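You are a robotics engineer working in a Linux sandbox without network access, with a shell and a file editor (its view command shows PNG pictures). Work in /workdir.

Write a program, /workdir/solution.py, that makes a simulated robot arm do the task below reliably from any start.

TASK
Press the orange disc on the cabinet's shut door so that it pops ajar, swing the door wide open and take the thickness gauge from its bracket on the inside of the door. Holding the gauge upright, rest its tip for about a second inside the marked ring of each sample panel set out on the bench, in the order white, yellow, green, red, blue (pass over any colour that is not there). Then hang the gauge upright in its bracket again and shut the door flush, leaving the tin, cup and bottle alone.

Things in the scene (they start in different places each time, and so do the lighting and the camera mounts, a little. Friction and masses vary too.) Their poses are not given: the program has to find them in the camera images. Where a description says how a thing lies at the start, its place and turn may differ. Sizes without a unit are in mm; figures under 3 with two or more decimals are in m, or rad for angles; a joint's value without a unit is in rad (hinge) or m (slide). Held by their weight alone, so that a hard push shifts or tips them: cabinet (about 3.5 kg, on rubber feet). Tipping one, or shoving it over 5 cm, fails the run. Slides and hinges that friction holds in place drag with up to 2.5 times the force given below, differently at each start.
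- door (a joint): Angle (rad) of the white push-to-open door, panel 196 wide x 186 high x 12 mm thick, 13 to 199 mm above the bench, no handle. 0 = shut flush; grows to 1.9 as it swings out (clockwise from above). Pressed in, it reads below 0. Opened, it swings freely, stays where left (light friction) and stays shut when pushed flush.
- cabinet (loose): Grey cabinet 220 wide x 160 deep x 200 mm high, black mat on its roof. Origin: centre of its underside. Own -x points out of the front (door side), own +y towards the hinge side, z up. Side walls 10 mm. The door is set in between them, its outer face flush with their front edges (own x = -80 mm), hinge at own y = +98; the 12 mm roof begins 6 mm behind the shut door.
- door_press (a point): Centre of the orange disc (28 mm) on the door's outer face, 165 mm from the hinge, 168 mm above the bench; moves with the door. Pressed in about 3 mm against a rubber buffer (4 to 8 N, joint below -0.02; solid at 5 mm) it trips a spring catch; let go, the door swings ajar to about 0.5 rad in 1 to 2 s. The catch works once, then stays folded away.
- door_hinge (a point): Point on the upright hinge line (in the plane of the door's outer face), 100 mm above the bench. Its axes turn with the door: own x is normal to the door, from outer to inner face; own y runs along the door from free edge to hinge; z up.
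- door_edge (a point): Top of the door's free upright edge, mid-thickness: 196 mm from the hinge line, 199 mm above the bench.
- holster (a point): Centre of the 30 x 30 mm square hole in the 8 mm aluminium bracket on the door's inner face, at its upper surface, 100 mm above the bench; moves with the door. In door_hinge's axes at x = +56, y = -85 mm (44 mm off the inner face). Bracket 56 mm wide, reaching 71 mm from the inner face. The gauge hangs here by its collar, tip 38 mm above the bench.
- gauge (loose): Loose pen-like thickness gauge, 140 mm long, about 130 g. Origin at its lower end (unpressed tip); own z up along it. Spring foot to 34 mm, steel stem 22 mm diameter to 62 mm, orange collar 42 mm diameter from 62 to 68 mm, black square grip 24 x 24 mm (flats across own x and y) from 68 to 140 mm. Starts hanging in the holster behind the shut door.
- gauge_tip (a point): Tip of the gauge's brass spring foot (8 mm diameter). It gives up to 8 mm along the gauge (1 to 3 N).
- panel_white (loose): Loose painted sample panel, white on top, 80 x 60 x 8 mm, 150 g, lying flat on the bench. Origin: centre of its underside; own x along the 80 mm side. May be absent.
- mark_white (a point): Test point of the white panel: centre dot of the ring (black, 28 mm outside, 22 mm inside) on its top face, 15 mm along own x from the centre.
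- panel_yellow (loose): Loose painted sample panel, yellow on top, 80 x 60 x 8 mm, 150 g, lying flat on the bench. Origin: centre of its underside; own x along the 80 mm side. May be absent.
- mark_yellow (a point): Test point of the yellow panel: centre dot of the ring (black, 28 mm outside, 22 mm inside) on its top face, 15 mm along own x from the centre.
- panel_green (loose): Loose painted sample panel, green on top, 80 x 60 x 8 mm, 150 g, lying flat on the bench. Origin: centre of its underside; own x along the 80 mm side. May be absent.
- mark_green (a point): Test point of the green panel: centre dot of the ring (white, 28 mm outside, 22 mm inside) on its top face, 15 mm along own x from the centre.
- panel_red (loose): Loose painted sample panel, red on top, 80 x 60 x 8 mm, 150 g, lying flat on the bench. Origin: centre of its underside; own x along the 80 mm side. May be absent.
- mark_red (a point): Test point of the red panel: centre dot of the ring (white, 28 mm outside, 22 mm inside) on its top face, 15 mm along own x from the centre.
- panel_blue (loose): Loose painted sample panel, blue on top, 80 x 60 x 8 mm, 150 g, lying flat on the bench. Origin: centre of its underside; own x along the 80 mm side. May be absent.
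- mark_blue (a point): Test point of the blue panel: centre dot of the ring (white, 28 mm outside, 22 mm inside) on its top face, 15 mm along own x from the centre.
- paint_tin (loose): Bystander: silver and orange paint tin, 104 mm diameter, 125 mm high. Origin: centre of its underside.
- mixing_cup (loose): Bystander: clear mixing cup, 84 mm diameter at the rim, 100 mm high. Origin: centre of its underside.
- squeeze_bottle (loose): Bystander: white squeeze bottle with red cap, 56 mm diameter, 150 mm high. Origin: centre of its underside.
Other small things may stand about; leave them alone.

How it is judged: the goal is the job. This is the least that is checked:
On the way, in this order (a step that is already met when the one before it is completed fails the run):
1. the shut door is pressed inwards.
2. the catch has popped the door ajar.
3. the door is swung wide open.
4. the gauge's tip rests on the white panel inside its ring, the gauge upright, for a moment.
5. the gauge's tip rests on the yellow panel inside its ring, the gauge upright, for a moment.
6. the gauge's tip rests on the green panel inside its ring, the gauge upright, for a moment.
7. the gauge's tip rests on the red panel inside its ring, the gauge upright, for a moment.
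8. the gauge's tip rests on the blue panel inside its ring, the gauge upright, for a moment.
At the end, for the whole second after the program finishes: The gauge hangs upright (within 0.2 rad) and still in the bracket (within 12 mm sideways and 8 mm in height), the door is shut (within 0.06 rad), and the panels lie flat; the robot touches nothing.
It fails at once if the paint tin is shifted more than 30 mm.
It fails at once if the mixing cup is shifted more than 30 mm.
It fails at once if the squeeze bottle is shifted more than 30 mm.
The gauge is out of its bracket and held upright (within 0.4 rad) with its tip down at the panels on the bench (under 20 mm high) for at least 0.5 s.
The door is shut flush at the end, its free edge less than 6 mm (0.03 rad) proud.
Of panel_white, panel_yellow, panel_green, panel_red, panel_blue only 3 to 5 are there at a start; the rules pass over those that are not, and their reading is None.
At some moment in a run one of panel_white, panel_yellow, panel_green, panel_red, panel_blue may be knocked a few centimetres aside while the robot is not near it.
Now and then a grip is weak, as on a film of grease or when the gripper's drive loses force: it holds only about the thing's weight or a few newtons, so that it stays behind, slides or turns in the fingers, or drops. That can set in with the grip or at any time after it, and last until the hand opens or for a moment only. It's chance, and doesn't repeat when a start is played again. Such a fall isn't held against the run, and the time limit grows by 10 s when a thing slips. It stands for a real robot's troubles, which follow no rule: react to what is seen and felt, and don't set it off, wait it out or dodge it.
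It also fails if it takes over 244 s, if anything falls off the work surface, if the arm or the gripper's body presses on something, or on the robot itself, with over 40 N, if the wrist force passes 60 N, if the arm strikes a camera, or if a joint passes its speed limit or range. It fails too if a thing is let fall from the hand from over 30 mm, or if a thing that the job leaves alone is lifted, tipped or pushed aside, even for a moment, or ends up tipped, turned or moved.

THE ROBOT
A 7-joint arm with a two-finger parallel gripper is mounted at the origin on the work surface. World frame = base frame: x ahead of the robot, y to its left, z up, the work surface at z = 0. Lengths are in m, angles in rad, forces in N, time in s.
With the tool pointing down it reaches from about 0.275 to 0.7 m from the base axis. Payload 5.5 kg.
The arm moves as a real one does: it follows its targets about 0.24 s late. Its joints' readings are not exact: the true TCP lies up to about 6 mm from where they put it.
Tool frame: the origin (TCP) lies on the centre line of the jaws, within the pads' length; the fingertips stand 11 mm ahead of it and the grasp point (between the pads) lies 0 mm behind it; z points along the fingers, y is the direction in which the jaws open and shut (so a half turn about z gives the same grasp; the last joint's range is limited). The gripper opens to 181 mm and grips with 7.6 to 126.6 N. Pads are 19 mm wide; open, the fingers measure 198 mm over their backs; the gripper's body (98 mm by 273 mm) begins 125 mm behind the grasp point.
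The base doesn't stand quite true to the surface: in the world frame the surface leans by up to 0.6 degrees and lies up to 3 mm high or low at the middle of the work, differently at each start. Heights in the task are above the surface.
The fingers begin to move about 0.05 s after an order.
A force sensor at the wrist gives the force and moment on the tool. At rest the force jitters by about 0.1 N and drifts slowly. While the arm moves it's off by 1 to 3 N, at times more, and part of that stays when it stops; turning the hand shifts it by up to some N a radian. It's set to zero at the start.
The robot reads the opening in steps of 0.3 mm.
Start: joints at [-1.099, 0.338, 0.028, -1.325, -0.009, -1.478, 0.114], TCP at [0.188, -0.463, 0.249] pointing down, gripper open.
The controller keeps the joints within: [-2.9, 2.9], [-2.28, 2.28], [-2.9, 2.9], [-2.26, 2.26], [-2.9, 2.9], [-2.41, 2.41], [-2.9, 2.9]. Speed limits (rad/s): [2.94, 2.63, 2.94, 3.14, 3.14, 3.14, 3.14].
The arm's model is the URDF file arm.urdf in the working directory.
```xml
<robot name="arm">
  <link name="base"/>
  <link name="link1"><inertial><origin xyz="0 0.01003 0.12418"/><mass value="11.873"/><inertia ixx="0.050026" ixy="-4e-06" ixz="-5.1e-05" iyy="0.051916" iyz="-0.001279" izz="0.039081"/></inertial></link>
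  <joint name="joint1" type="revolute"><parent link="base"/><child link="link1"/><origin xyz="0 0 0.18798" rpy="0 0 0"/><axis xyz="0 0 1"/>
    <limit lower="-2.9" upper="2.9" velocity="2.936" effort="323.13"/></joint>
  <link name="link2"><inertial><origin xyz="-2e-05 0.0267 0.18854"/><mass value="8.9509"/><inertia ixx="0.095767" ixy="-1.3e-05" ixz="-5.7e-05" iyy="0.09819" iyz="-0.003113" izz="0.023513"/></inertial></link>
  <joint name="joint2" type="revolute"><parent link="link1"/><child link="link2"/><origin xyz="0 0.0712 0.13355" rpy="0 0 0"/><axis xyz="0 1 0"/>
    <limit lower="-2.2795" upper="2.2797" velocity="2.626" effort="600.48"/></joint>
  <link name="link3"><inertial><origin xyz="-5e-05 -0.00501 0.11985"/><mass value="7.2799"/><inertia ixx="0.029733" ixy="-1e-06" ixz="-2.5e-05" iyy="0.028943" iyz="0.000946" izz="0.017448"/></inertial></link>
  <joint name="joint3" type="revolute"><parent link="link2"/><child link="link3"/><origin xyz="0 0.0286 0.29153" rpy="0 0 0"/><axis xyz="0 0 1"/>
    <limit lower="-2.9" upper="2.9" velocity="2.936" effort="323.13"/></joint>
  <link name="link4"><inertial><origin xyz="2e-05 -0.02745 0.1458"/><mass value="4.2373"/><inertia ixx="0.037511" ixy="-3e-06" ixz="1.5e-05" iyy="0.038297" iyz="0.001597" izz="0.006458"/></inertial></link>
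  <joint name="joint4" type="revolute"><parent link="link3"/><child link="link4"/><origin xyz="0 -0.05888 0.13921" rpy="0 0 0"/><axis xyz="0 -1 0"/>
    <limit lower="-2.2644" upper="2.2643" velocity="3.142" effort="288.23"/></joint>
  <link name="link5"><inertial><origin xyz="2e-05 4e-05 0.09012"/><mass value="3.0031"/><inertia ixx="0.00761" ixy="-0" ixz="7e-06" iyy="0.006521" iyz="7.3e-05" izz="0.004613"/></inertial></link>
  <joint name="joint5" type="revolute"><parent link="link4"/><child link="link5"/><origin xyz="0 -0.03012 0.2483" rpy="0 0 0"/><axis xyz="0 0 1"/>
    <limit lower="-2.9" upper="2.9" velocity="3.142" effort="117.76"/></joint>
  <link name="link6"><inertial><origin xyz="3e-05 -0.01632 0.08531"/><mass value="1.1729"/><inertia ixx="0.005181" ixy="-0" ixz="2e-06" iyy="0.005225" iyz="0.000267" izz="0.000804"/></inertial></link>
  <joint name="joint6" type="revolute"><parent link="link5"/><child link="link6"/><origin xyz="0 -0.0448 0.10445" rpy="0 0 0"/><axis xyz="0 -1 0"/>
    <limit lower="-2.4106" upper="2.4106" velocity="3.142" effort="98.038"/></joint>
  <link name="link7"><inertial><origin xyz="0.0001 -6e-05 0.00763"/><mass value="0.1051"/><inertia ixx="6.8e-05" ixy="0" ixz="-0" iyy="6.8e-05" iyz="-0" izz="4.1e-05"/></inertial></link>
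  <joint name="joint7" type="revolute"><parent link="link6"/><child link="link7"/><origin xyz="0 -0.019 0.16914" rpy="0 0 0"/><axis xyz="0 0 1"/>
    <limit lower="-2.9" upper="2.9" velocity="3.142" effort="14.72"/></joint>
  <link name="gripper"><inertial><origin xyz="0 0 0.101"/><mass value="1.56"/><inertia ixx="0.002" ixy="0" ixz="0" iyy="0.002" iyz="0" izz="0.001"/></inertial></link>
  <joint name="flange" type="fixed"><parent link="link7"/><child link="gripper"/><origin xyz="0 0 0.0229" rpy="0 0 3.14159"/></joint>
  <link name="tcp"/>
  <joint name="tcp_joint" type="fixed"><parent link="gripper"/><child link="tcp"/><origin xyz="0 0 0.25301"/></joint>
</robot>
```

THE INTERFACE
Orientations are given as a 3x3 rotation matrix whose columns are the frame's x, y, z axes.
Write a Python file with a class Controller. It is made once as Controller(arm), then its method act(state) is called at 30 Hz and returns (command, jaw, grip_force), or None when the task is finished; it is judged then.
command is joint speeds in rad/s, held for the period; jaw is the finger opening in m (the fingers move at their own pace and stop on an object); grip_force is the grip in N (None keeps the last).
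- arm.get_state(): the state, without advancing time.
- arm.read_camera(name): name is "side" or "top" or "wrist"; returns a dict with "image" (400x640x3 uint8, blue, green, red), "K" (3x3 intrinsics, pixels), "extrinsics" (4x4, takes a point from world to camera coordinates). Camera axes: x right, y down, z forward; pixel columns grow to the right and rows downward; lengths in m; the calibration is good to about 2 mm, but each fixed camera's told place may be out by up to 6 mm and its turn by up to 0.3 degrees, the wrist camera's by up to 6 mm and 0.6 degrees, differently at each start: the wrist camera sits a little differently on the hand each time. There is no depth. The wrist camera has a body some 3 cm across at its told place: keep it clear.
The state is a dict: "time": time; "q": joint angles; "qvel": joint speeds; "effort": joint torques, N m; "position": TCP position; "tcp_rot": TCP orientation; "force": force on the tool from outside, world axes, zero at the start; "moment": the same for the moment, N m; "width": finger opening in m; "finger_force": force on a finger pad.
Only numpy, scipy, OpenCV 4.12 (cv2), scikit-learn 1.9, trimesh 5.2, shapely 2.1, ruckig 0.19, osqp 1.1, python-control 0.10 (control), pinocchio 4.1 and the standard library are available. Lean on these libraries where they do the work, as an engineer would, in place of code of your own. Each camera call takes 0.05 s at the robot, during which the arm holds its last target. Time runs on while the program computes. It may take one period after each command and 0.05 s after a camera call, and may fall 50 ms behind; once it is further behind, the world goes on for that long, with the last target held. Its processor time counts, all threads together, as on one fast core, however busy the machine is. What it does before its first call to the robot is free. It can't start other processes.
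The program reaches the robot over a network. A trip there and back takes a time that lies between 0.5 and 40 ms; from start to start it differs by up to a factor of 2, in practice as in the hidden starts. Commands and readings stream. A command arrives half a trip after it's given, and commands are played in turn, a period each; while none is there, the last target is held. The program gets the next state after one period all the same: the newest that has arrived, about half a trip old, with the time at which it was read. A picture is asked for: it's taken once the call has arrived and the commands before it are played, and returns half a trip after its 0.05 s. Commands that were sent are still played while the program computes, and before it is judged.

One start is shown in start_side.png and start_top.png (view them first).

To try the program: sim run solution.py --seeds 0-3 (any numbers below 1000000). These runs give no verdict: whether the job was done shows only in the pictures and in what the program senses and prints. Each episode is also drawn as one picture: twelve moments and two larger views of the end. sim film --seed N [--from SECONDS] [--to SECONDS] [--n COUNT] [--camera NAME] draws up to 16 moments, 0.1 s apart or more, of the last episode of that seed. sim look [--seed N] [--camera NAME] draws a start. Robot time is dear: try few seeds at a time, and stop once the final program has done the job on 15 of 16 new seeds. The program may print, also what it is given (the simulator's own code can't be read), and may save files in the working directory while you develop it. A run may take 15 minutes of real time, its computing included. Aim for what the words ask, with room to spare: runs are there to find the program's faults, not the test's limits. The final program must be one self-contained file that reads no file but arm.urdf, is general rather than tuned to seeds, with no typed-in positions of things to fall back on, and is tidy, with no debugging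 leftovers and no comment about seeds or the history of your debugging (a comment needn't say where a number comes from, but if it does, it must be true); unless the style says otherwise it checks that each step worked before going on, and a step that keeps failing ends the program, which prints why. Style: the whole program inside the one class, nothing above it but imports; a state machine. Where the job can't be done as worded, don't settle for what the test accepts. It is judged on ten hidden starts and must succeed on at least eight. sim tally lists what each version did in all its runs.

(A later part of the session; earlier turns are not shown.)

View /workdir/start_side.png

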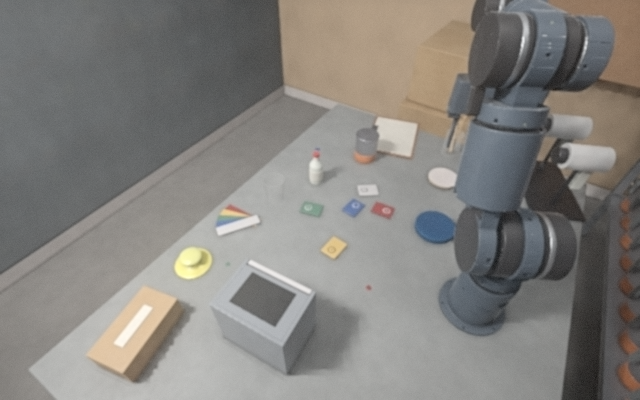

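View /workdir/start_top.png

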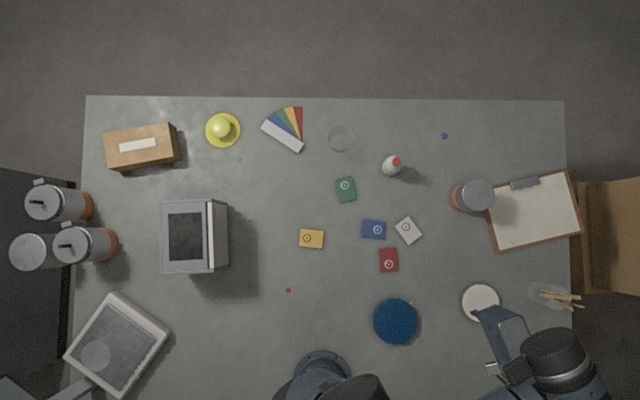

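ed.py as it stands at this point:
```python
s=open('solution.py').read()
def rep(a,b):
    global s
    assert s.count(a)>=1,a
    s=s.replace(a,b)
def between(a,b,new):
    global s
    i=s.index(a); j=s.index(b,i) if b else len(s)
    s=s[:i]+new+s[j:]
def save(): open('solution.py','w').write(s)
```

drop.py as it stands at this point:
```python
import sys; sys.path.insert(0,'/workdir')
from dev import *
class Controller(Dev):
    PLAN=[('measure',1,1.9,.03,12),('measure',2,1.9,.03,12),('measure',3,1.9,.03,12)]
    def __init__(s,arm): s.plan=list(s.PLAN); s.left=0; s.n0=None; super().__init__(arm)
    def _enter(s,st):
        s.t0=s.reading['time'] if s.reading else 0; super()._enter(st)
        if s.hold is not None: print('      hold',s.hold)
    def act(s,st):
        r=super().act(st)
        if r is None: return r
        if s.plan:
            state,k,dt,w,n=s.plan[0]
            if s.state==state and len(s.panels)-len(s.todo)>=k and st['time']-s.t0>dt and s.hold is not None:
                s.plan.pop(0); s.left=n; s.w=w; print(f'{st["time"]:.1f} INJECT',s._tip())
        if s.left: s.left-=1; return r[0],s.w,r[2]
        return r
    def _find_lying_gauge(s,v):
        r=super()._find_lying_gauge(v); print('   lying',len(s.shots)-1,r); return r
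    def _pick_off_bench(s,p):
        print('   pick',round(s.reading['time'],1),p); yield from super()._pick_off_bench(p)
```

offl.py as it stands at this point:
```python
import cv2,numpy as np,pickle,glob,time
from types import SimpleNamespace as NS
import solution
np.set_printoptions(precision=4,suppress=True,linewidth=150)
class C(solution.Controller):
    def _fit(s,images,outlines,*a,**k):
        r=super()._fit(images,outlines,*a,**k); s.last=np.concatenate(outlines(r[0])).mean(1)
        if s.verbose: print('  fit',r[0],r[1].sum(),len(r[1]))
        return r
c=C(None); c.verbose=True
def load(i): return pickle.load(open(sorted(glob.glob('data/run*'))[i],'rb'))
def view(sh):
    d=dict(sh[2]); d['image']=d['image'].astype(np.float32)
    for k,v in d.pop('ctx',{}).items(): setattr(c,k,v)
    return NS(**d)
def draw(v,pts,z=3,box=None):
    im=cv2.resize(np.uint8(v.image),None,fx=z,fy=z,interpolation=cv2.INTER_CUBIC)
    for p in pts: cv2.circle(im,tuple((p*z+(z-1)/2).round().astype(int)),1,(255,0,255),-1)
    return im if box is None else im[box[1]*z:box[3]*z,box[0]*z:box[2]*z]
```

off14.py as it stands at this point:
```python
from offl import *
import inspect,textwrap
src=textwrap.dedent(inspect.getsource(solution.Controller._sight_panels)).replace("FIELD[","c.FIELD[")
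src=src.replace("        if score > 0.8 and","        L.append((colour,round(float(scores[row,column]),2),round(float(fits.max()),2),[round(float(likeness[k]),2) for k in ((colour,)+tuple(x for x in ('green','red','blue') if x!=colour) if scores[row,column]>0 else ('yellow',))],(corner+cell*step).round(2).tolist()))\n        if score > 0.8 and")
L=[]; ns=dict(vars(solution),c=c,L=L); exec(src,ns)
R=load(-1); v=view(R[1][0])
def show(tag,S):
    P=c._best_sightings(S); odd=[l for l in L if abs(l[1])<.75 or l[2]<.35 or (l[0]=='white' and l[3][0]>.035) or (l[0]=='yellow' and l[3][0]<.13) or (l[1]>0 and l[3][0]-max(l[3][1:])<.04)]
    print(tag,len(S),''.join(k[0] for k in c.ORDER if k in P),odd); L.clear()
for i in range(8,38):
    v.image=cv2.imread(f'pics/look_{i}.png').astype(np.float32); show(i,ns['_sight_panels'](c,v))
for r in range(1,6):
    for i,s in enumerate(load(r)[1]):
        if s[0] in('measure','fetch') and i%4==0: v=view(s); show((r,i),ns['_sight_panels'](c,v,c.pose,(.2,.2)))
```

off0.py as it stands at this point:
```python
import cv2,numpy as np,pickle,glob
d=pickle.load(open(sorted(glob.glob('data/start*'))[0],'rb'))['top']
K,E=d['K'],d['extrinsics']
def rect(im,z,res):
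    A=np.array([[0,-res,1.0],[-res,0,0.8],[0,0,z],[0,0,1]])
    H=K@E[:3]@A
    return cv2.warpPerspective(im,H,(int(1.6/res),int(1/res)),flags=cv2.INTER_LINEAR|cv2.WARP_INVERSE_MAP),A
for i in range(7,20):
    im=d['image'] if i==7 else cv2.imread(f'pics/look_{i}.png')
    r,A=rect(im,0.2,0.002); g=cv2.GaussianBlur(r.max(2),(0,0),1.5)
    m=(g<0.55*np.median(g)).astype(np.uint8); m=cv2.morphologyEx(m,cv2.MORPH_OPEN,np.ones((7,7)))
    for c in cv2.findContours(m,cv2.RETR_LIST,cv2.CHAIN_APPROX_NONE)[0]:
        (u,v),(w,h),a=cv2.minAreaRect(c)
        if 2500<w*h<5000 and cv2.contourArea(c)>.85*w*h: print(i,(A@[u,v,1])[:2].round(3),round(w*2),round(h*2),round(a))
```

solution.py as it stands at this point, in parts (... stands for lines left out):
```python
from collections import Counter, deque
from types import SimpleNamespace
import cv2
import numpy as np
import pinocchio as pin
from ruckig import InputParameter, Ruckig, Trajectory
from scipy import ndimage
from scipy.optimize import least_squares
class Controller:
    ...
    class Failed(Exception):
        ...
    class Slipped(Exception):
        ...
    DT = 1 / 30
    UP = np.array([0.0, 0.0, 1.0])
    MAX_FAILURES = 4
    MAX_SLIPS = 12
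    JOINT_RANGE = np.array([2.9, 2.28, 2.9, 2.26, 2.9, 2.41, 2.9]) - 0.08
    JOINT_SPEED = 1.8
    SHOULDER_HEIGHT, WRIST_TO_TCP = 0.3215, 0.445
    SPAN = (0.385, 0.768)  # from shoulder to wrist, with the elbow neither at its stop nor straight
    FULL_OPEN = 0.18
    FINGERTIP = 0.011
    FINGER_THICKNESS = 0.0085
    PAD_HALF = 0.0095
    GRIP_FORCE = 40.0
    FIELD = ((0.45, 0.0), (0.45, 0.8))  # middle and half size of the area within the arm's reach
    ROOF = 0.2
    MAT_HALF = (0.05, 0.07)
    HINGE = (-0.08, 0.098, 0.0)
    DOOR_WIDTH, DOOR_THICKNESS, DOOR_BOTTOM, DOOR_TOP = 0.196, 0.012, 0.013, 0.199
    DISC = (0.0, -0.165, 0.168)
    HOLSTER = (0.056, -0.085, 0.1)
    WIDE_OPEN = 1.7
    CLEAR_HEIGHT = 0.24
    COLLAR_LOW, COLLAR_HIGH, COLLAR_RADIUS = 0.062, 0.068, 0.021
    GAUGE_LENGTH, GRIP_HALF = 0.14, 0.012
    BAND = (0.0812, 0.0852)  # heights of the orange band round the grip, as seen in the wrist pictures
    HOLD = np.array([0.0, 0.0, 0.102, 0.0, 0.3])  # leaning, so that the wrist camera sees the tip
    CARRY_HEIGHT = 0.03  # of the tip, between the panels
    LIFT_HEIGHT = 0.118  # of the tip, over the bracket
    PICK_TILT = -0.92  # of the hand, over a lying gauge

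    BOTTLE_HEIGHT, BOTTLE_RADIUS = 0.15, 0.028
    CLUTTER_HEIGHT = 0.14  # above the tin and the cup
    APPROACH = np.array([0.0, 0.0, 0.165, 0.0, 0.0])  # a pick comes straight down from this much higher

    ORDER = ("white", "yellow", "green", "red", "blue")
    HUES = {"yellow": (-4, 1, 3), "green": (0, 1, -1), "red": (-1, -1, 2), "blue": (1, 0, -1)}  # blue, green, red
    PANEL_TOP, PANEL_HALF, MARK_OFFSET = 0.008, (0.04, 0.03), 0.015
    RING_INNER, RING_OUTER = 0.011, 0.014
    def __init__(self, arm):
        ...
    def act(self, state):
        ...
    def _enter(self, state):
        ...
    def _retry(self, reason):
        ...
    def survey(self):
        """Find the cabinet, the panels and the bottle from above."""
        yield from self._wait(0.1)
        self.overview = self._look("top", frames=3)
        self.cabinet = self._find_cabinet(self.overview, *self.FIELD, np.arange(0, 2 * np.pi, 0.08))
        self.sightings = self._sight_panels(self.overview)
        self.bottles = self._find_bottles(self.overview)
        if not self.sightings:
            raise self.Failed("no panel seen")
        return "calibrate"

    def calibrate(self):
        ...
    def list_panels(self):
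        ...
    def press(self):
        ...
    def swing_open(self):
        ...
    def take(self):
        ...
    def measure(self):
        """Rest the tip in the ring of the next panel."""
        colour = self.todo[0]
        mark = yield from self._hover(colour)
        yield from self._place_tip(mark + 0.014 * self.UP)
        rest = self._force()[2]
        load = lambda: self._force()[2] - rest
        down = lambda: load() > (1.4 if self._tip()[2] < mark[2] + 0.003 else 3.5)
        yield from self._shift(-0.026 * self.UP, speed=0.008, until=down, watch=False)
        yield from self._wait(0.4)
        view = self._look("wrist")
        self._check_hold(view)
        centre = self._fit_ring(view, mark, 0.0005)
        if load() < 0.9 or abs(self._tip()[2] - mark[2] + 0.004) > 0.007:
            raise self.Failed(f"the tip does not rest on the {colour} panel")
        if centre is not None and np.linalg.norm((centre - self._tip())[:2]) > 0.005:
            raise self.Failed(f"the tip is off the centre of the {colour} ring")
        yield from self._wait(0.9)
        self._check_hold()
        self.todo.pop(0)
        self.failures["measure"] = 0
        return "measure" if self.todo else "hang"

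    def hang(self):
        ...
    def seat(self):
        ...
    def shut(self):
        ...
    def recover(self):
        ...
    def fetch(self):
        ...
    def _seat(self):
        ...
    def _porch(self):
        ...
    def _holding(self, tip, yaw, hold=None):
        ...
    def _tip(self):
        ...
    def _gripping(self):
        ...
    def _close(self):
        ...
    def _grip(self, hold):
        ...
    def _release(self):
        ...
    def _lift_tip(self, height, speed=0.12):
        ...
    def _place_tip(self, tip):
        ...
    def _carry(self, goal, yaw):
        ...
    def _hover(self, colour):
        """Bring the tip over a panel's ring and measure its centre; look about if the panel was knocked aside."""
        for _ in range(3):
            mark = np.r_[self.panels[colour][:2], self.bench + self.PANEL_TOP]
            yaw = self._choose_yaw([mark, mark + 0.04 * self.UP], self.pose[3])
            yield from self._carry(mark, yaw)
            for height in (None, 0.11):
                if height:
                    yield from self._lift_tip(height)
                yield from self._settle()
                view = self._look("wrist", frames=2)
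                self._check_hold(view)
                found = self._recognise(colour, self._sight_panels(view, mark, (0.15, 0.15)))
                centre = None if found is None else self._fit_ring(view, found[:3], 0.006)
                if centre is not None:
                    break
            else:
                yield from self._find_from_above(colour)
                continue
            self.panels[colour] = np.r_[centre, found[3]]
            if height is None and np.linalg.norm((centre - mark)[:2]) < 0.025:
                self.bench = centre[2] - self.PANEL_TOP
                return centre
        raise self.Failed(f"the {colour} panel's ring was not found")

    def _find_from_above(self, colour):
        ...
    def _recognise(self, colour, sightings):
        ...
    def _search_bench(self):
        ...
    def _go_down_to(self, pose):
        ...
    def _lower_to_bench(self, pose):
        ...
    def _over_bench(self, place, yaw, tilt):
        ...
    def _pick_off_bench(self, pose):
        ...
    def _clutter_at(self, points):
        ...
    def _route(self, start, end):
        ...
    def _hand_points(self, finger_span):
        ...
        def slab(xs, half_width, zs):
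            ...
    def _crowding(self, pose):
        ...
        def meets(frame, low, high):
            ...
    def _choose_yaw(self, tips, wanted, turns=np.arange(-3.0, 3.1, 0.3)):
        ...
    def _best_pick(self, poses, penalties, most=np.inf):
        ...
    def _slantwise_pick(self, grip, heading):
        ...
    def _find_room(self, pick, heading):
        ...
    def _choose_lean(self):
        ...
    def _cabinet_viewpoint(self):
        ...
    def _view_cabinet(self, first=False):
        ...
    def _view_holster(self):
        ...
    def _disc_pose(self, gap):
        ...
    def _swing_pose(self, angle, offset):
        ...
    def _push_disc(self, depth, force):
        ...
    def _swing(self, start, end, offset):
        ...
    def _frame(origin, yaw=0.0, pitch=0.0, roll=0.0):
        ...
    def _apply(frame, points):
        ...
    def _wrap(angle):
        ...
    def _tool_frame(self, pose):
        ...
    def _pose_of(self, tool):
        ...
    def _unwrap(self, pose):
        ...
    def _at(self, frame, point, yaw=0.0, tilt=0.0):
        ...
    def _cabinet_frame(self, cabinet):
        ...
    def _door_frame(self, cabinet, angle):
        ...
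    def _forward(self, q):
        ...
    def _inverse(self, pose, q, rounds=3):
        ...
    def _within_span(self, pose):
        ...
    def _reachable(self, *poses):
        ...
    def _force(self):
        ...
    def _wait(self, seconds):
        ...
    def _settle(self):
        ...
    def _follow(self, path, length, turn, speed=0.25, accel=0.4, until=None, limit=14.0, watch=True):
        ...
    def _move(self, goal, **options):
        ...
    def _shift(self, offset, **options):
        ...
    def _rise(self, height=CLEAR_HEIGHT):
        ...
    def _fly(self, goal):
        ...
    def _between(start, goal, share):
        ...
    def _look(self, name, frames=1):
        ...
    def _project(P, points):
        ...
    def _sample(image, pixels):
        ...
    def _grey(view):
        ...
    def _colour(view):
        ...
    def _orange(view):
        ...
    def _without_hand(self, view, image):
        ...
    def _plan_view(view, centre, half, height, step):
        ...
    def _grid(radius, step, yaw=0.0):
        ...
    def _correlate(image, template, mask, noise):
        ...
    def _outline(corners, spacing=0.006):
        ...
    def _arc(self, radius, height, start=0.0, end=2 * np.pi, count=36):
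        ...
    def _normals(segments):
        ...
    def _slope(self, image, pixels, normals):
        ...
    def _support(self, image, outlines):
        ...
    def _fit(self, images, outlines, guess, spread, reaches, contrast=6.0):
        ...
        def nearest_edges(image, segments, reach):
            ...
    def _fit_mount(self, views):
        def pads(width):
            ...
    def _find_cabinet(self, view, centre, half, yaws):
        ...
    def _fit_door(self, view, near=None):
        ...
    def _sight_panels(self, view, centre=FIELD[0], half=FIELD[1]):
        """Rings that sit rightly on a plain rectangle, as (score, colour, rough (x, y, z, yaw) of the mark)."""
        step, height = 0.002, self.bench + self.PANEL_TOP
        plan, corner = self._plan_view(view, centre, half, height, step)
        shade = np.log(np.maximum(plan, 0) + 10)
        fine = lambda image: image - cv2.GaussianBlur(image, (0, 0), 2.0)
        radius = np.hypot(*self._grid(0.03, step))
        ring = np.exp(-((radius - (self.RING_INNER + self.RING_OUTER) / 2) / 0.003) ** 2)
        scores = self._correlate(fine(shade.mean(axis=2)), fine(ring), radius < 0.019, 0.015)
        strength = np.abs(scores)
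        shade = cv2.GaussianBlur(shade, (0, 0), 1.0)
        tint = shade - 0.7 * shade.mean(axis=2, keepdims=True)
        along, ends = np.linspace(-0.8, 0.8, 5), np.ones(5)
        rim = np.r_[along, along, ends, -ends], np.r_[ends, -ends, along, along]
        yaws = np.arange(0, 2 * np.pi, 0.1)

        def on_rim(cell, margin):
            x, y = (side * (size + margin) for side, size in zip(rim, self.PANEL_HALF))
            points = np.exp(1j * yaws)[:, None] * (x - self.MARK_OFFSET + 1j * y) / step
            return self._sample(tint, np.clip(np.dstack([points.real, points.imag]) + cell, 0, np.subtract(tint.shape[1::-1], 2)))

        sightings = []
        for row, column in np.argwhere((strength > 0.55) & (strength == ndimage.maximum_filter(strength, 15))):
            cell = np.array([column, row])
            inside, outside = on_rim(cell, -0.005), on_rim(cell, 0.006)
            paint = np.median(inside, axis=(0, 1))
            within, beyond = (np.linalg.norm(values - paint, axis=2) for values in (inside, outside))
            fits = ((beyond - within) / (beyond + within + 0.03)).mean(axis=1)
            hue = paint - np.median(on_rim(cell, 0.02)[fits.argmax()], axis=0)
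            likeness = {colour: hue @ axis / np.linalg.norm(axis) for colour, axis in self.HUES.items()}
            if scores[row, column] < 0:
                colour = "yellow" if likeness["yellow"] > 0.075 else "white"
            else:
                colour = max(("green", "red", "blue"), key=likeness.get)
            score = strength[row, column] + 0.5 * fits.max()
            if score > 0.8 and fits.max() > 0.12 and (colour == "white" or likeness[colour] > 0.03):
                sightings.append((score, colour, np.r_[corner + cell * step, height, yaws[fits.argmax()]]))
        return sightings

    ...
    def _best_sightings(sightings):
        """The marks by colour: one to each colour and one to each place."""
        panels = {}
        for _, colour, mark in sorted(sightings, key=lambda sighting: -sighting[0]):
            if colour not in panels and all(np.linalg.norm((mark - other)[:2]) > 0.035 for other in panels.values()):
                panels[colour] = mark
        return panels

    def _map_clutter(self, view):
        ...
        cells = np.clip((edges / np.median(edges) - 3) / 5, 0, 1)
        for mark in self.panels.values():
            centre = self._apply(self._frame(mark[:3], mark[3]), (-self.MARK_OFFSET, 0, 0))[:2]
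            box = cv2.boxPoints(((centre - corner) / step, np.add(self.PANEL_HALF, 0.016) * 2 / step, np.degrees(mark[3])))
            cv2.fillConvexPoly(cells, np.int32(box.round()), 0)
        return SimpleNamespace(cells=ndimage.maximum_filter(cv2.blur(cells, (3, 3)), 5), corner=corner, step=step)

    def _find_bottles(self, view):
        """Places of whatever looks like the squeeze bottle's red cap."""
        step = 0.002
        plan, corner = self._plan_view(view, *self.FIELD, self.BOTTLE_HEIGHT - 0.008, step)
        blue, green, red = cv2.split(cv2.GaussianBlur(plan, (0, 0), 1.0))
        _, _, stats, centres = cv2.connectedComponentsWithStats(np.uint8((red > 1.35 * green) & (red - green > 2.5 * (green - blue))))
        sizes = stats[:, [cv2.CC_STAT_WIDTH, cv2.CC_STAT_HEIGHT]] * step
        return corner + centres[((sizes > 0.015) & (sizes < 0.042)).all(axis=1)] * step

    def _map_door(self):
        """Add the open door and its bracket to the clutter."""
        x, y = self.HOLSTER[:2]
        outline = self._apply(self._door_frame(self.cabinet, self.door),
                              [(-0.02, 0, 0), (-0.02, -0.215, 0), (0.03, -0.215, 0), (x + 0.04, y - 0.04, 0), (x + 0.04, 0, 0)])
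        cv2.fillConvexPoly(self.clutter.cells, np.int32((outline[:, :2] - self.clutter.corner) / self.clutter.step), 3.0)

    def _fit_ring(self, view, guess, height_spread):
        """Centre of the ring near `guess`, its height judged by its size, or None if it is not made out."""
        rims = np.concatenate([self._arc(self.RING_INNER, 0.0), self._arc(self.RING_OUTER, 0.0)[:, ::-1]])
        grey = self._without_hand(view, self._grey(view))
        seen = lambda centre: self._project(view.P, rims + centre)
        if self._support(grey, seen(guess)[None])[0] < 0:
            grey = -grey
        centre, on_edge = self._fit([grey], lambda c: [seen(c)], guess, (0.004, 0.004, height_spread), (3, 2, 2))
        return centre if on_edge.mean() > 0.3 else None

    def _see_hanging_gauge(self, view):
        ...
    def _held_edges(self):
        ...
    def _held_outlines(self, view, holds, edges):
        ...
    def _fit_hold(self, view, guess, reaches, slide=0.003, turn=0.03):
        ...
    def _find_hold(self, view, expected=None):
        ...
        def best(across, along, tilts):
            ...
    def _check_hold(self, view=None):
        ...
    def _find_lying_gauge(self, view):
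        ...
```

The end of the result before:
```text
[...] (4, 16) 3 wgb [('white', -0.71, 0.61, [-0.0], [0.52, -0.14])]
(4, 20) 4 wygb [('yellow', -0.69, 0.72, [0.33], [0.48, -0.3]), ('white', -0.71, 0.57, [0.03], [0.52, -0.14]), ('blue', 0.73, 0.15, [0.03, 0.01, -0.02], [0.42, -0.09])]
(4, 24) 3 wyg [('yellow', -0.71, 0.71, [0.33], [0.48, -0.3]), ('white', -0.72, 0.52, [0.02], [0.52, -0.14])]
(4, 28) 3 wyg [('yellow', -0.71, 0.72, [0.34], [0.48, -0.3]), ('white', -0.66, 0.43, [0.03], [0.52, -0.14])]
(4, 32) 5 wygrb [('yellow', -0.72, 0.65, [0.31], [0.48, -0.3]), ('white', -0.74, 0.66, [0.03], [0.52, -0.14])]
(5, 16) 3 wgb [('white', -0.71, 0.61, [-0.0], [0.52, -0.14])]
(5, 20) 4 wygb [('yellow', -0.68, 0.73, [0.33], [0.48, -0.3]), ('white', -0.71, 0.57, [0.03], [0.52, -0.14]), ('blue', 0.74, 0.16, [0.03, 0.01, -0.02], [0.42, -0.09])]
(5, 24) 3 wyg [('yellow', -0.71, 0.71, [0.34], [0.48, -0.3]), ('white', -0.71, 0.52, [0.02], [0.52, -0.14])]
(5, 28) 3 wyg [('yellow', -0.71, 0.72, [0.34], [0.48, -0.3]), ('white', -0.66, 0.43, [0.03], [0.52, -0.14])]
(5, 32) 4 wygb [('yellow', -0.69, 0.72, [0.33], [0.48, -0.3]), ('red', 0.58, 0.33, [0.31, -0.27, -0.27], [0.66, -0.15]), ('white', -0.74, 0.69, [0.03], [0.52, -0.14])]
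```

```bash
cd /workdir; python - <<'E'
from ed import *
rep("fine = lambda image: image - cv2.GaussianBlur(image, (0, 0), 2.0)","fine = lambda image: cv2.GaussianBlur(image, (0, 0), 0.8) - cv2.GaussianBlur(image, (0, 0), 2.2)")
rep("ring = np.exp(-((radius - (self.RING_INNER + self.RING_OUTER) / 2) / 0.003) ** 2)","ring = np.exp(-((radius - (self.RING_INNER + self.RING_OUTER) / 2) / 0.0025) ** 2) + np.exp(-(radius / 0.003) ** 2)")
rep("radius < 0.019, 0.015)","radius < 0.019, 0.01)")
rep("(strength > 0.55)","(strength > 0.65)")
between("            score = strength[row, column] + 0.5","        return sightings",'''            painted = hue.mean() > 0.015 if colour == "white" else likeness[colour] > 0.025
            score = strength[row, column] + 0.5 * fits.max() if painted and fits.max() > 0.12 else 0.0
            sightings.append((score, colour, np.r_[corner + cell * step, height, yaws[fits.argmax()]]))
''')
rep('''"""Rings that sit rightly on a plain rectangle, as (score, colour, rough (x, y, z, yaw) of the mark)."""''','''"""Rings in view, as (score, colour, rough (x, y, z, yaw)); the score is nil unless one sits on a painted panel."""''')
rep('''        for _, colour, mark in sorted(sightings, key=lambda sighting: -sighting[0]):
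            if colour not in panels and all(''','''        for score, colour, mark in sorted(sightings, key=lambda sighting: -sighting[0]):
            if score > 0.88 and colour not in panels and all(''')
rep('''        if not self.sightings:
''','''        if not self._best_sightings(self.sightings):
''')
rep("def _fit_ring(self, view, guess, height_spread):","def _fit_ring(self, view, guess, height_spread, share):")
rep("or None if it is not made out.\"\"\"\n        rims","or None if under `share` of it shows.\"\"\"\n        rims")
rep("on_edge.mean() > 0.3 else None","on_edge.mean() > share else None")
rep("self._fit_ring(view, mark, 0.0005)","self._fit_ring(view, mark, 0.0005, share=0.3)")
rep("self._fit_ring(view, found[:3], 0.006)","self._fit_ring(view, found[:3], 0.006, share=0.5)")
save()
s=open('off14.py').read()
s=s.replace('"        if score > 0.8 and"','"        sightings.append(("').replace('\\n        if score > 0.8 and"','\\n        sightings.append(("').replace("L.append((colour,","L.append((colour,").replace("(corner+cell*step).round(2).tolist()))","round(float(hue.mean()),3),round(float(score),2)))")
s=s[:s.index("for r in range(1,6)")]+'''for r in range(2,6):
    log,shots,fits=load(r)
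    for f in [f for f in fits if f[1]=='_fit_ring' and f[3].sum()>50]:
        v=view(shots[f[0]]); c.bench=f[2][2]-.008; show((r,f[0]),ns['_sight_panels'](c,v,c.pose,(.15,.15)))
    for i,s in enumerate(shots):
        if s[0] in('fetch','calibrate'): v=view(s); show((r,i,s[0]),ns['_sight_panels'](c,v))
'''
open('off14.py','w').write(s.replace("abs(l[1])<.75","abs(l[1])<.8"))
E
python off14.py
```

```text
8 4 wgrb []
9 4 wygb []
10 4 wgrb []
11 5 wygrb []
12 3 ygb []
13 5 wygrb []
14 3 ygb []
15 4 wgrb [('white', -0.89, 0.51, [0.04], 0.051, 1.15), ('green', 0.91, 0.34, [0.09, -0.07, 0.03], -0.06, 1.08)]
16 4 wygr []
17 4 ygrb []
18 3 wgb [('green', 0.95, 0.54, [0.09, -0.08, 0.05], -0.088, 1.22)]
19 6 wygrb [('white', -0.73, 0.15, [-0.03], -0.069, 0.0)]
20 4 wygb []
21 5 wygrb [('yellow', -0.84, 0.31, [0.25], -0.021, 1.0)]
22 4 wyr [('white', -0.69, 0.09, [-0.0], 0.0, 0.0)]
23 4 wygb []
24 5 wygrb []
25 4 wygr []
26 4 wygb []
27 3 wrb []
28 4 wgrb []
29 3 wgb []
30 4 wyrb []
31 5 wygrb []
32 5 wgrb [('white', -0.69, 0.1, [-0.0], 0.001, 0.0)]
33 4 wygr []
34 3 wyb []
35 5 wygrb [('yellow', -0.88, 0.25, [0.23], -0.02, 1.01)]
36 3 wrb []
37 4 wygb []
(2, 22) 2 yg [('green', 0.91, 0.24, [0.07, -0.06, 0.02], -0.014, 1.04)]
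(2, 32) 2 yg [('green', 0.91, 0.32, [0.08, -0.06, 0.03], -0.032, 1.07)]
(2, 40) 1 b []
(2, 43) 1 b []
(2, 1, 'calibrate') 0  []
(2, 2, 'calibrate') 2 yg []
(2, 3, 'calibrate') 0  []
(2, 4, 'calibrate') 0  []
(3, 24) 2 w [('white', -0.86, 0.21, [0.03], 0.033, 0.97), ('green', 0.75, 0.23, [0.02, -0.01, -0.0], -0.001, 0.0)]
(3, 32) 1 y []
(3, 40) 2 wg [('white', -0.88, 0.63, [0.04], 0.072, 1.19)]
(3, 50) 2 r [('blue', 0.78, 0.14, [0.15, 0.11, -0.15], -0.085, 0.85)]
(3, 58) 2 rb []
(3, 1, 'calibrate') 1 y []
(3, 2, 'calibrate') 3 grb [('green', 0.74, 0.4, [0.09, -0.07, 0.03], -0.056, 0.94)]
(3, 3, 'calibrate') 0  []
(3, 4, 'calibrate') 0  []
(4, 21) 3 wyb [('blue', 0.93, 0.22, [0.06, 0.01, -0.04], 0.018, 1.04)]
(4, 24) 2 wg []
(4, 1, 'calibrate') 1 y []
(4, 2, 'calibrate') 4 wgrb []
(4, 3, 'calibrate') 0  []
(4, 4, 'calibrate') 0  []
(4, 31, 'fetch') 5 wygrb [('green', 0.9, 0.42, [0.11, -0.1, 0.07], -0.082, 1.12)]
(4, 32, 'fetch') 5 wygrb [('green', 0.9, 0.43, [0.11, -0.1, 0.07], -0.082, 1.11)]
(5, 21) 3 wyb [('blue', 0.93, 0.23, [0.06, 0.01, -0.04], 0.019, 1.05)]
(5, 24) 2 wg []
(5, 1, 'calibrate') 1 y []
(5, 2, 'calibrate') 4 wgrb []
(5, 3, 'calibrate') 0  []
(5, 4, 'calibrate') 0  []
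(5, 31, 'fetch') 5 wygrb [('green', 0.91, 0.43, [0.11, -0.1, 0.07], -0.083, 1.12)]
(5, 32, 'fetch') 5 wygb [('red', 0.71, 0.29, [0.3, -0.26, -0.26], -0.071, 0.85)]
(5, 33, 'fetch') 1 y []
(5, 34, 'fetch') 5 wygrb [('red', 0.69, 0.38, [0.31, -0.27, -0.27], -0.086, 0.89)]
(5, 35, 'fetch') 1 y []
```

```bash
cd /workdir; sed -i "s/PLAN=\[.*/PLAN=[('measure',1,1.9,.03,12)]/" drop.py; sim run drop.py --seeds 7
```

```text
seed 7: stopped at 65.23 s: the force at the wrist passed 60 N (65.23 s, 1.36 s of it while the program computed)
  peaks (forces smoothed over 0.04 s; joint_speed as a share of its limit): {'wrist_N': 66.81, 'joint_speed': 0.47}
  printed:
    0.1 -> calibrate  cab [0.48  0.412 0.    1.52 ] door 0.000
    5.5 -> list_panels  cab [0.48  0.412 0.    1.52 ] door 0.000
    Panels: yellow, green, blue
    9.3 -> press  cab [0.4843 0.4081 0.003  1.5358] door 0.000
    20.7 -> swing_open  cab [0.4843 0.4083 0.0028 1.5351] door 0.507
    33.2 -> take  cab [0.4829 0.4083 0.0006 1.5346] door 1.685
    41.9 -> measure  cab [0.4829 0.4083 0.0006 1.5346] door 1.685
          hold [ 0.0013 -0.      0.1014 -0.      0.3058]
    51.1 -> measure  cab [0.4829 0.4083 0.0006 1.5346] door 1.685
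          hold [ 0.0013 -0.      0.1014 -0.      0.3058]
    53.0 INJECT [ 0.5819 -0.2361  0.0313]
    53.1 -> recover  cab [0.4829 0.4083 0.0006 1.5346] door 1.685
          hold [ 0.0013 -0.      0.1014 -0.      0.3058]
    53.1 s: the gauge slipped
    54.9 -> fetch  cab [0.4829 0.4083 0.0006 1.5346] door 1.685
       lying 30 (array([ 0.7515, -0.1345,  0.0126]), np.float64(4.4))
       pick 58.9 [ 0.7515 -0.1345  0.0158  1.8084  0.5   ]
    65.2 s, fetch: the hand ran into something; trying again
    65.2 -> fetch  cab [0.4829 0.4083 0.0006 1.5346] door 1.685
seed 7 drawn, picture: /workdir/pics/film_10_7.png
1 run
```

View /workdir/pics/film_10_7.png

```bash
cd /workdir; sim film --seed 7 --from 53 --to 59 --n 12 --camera top; sim film --seed 7 --from 63 --to 65.2 --n 4 --camera side
```

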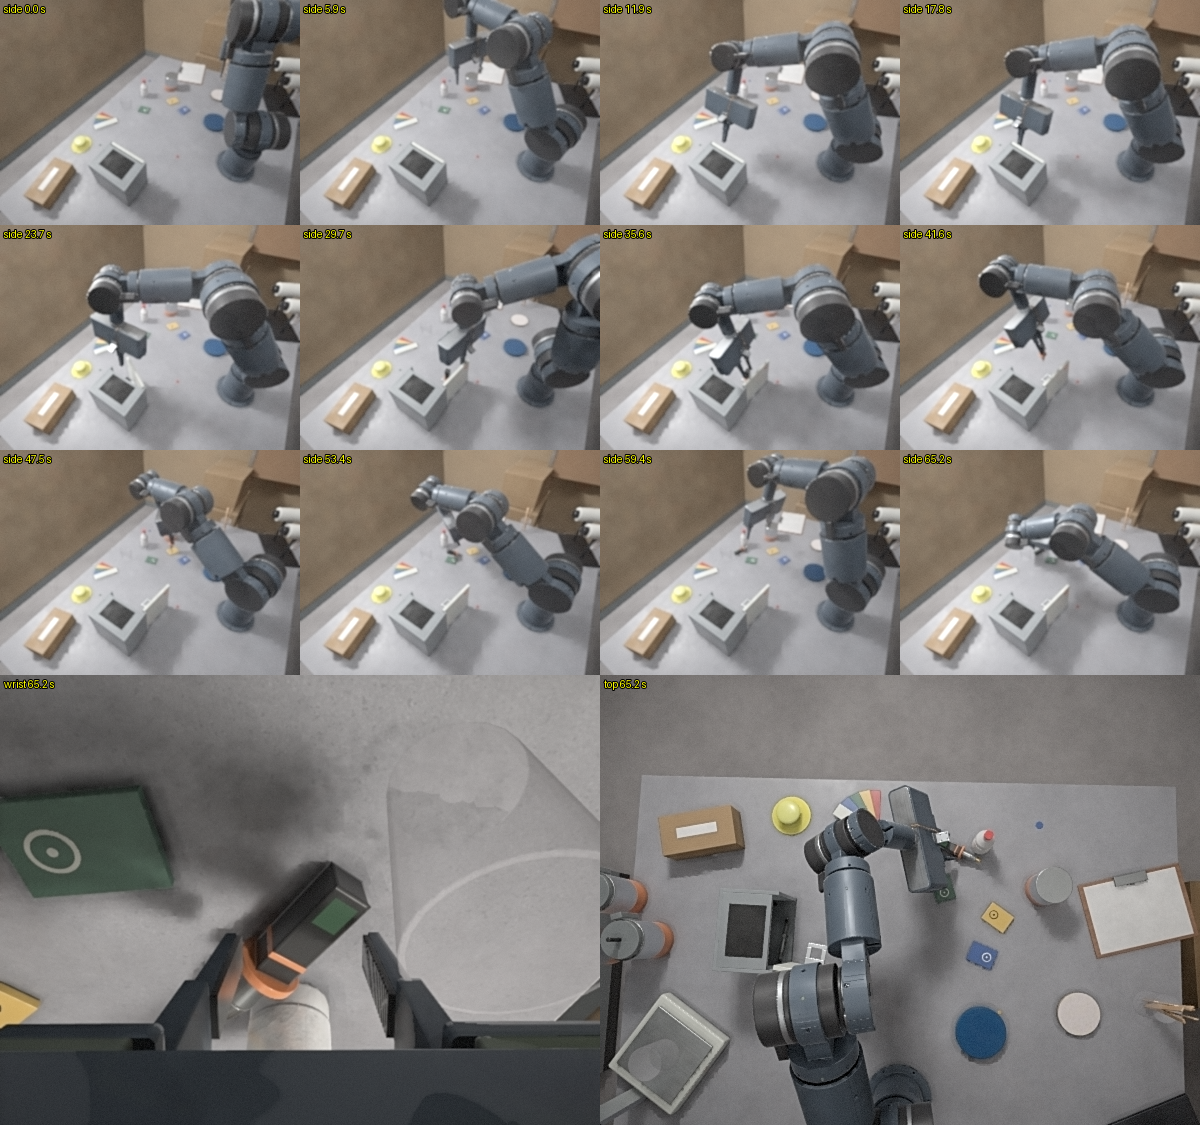

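```text
picture: /workdir/pics/part_2_7.png
picture: /workdir/pics/part_3_7.png
```

```bash
cd /workdir; python - <<'E'
from ed import *
between("    def _find_bottles","    def _map_door",'''    def _find_bystanders(self, view):
        """(place, radius, height) of whatever looks like the bottle's red cap or the rim of the tin or the cup."""
        step = 0.002
        plan, corner = self._plan_view(view, *self.FIELD, self.BOTTLE[1] - 0.008, step)
        blue, green, red = cv2.split(cv2.GaussianBlur(plan, (0, 0), 1.0))
        _, _, stats, centres = cv2.connectedComponentsWithStats(np.uint8((red > 1.35 * green) & (red - green > 2.5 * (green - blue))))
        sizes = stats[:, [cv2.CC_STAT_WIDTH, cv2.CC_STAT_HEIGHT]] * step
        found = [(corner + cell * step, *self.BOTTLE) for cell in centres[((sizes > 0.015) & (sizes < 0.042)).all(axis=1)]]
        for radius, height in (self.TIN, self.CUP):
            plan, corner = self._plan_view(view, *self.FIELD, height, step)
            down, across = np.gradient(cv2.GaussianBlur(plan.mean(axis=2), (0, 0), 1.2))
            doubled = (across + 1j * down) ** 2  # the same for a rising and a falling edge
            doubled /= np.abs(doubled) + 3 * np.median(np.abs(doubled))
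            x, y = self._grid(radius + 0.01, step)
            weights = np.exp(-((np.hypot(x, y) - radius) / 0.003) ** 2)
            rim = np.exp(2j * np.arctan2(y, x)) * weights / weights.sum()
            scores = sum(cv2.filter2D(np.float32(part(doubled)), -1, np.float32(part(rim))) for part in (np.real, np.imag))
            peaks = np.argwhere((scores > 0.22) & (scores == ndimage.maximum_filter(scores, 30)))
            found += [(corner + cell[::-1] * step, radius, height, scores[tuple(cell)]) for cell in peaks]
        return found

''')
rep("    BOTTLE_HEIGHT, BOTTLE_RADIUS = 0.15, 0.028\n","    BOTTLE, TIN, CUP = (0.028, 0.15), (0.052, 0.125), (0.042, 0.1)  # radius and height\n")
save()
E
cat > off15.py <<'E'
from offl import *
R=load(-1); v=view(R[1][0]); outs=[]
for i in range(8,38):
    v.image=cv2.imread(f'pics/look_{i}.png').astype(np.float32); t=time.time(); F=c._find_bystanders(v); im=np.uint8(v.image).copy()
    for f in F:
        pts=c._project(v.P,c._arc(f[1],f[2])[:,0]+np.r_[f[0],0]); col={.028:(0,0,255),.052:(0,255,255),.042:(0,255,0)}[f[1]]
        cv2.polylines(im,[np.int32(pts)],True,col)
        if len(f)>3: cv2.putText(im,'%d'%(f[3]*100),tuple(np.int32(pts[0 if f[1]>.05 else 18])),0,.45,col)
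    outs.append(im[100:350,230:530])
print(time.time()-t)
cv2.imwrite('m0.png',np.vstack([np.hstack(outs[i:i+5]) for i in range(0,30,5)]))
E
python off15.py
```

View /workdir/m0.png

```text
0.554053783416748
```

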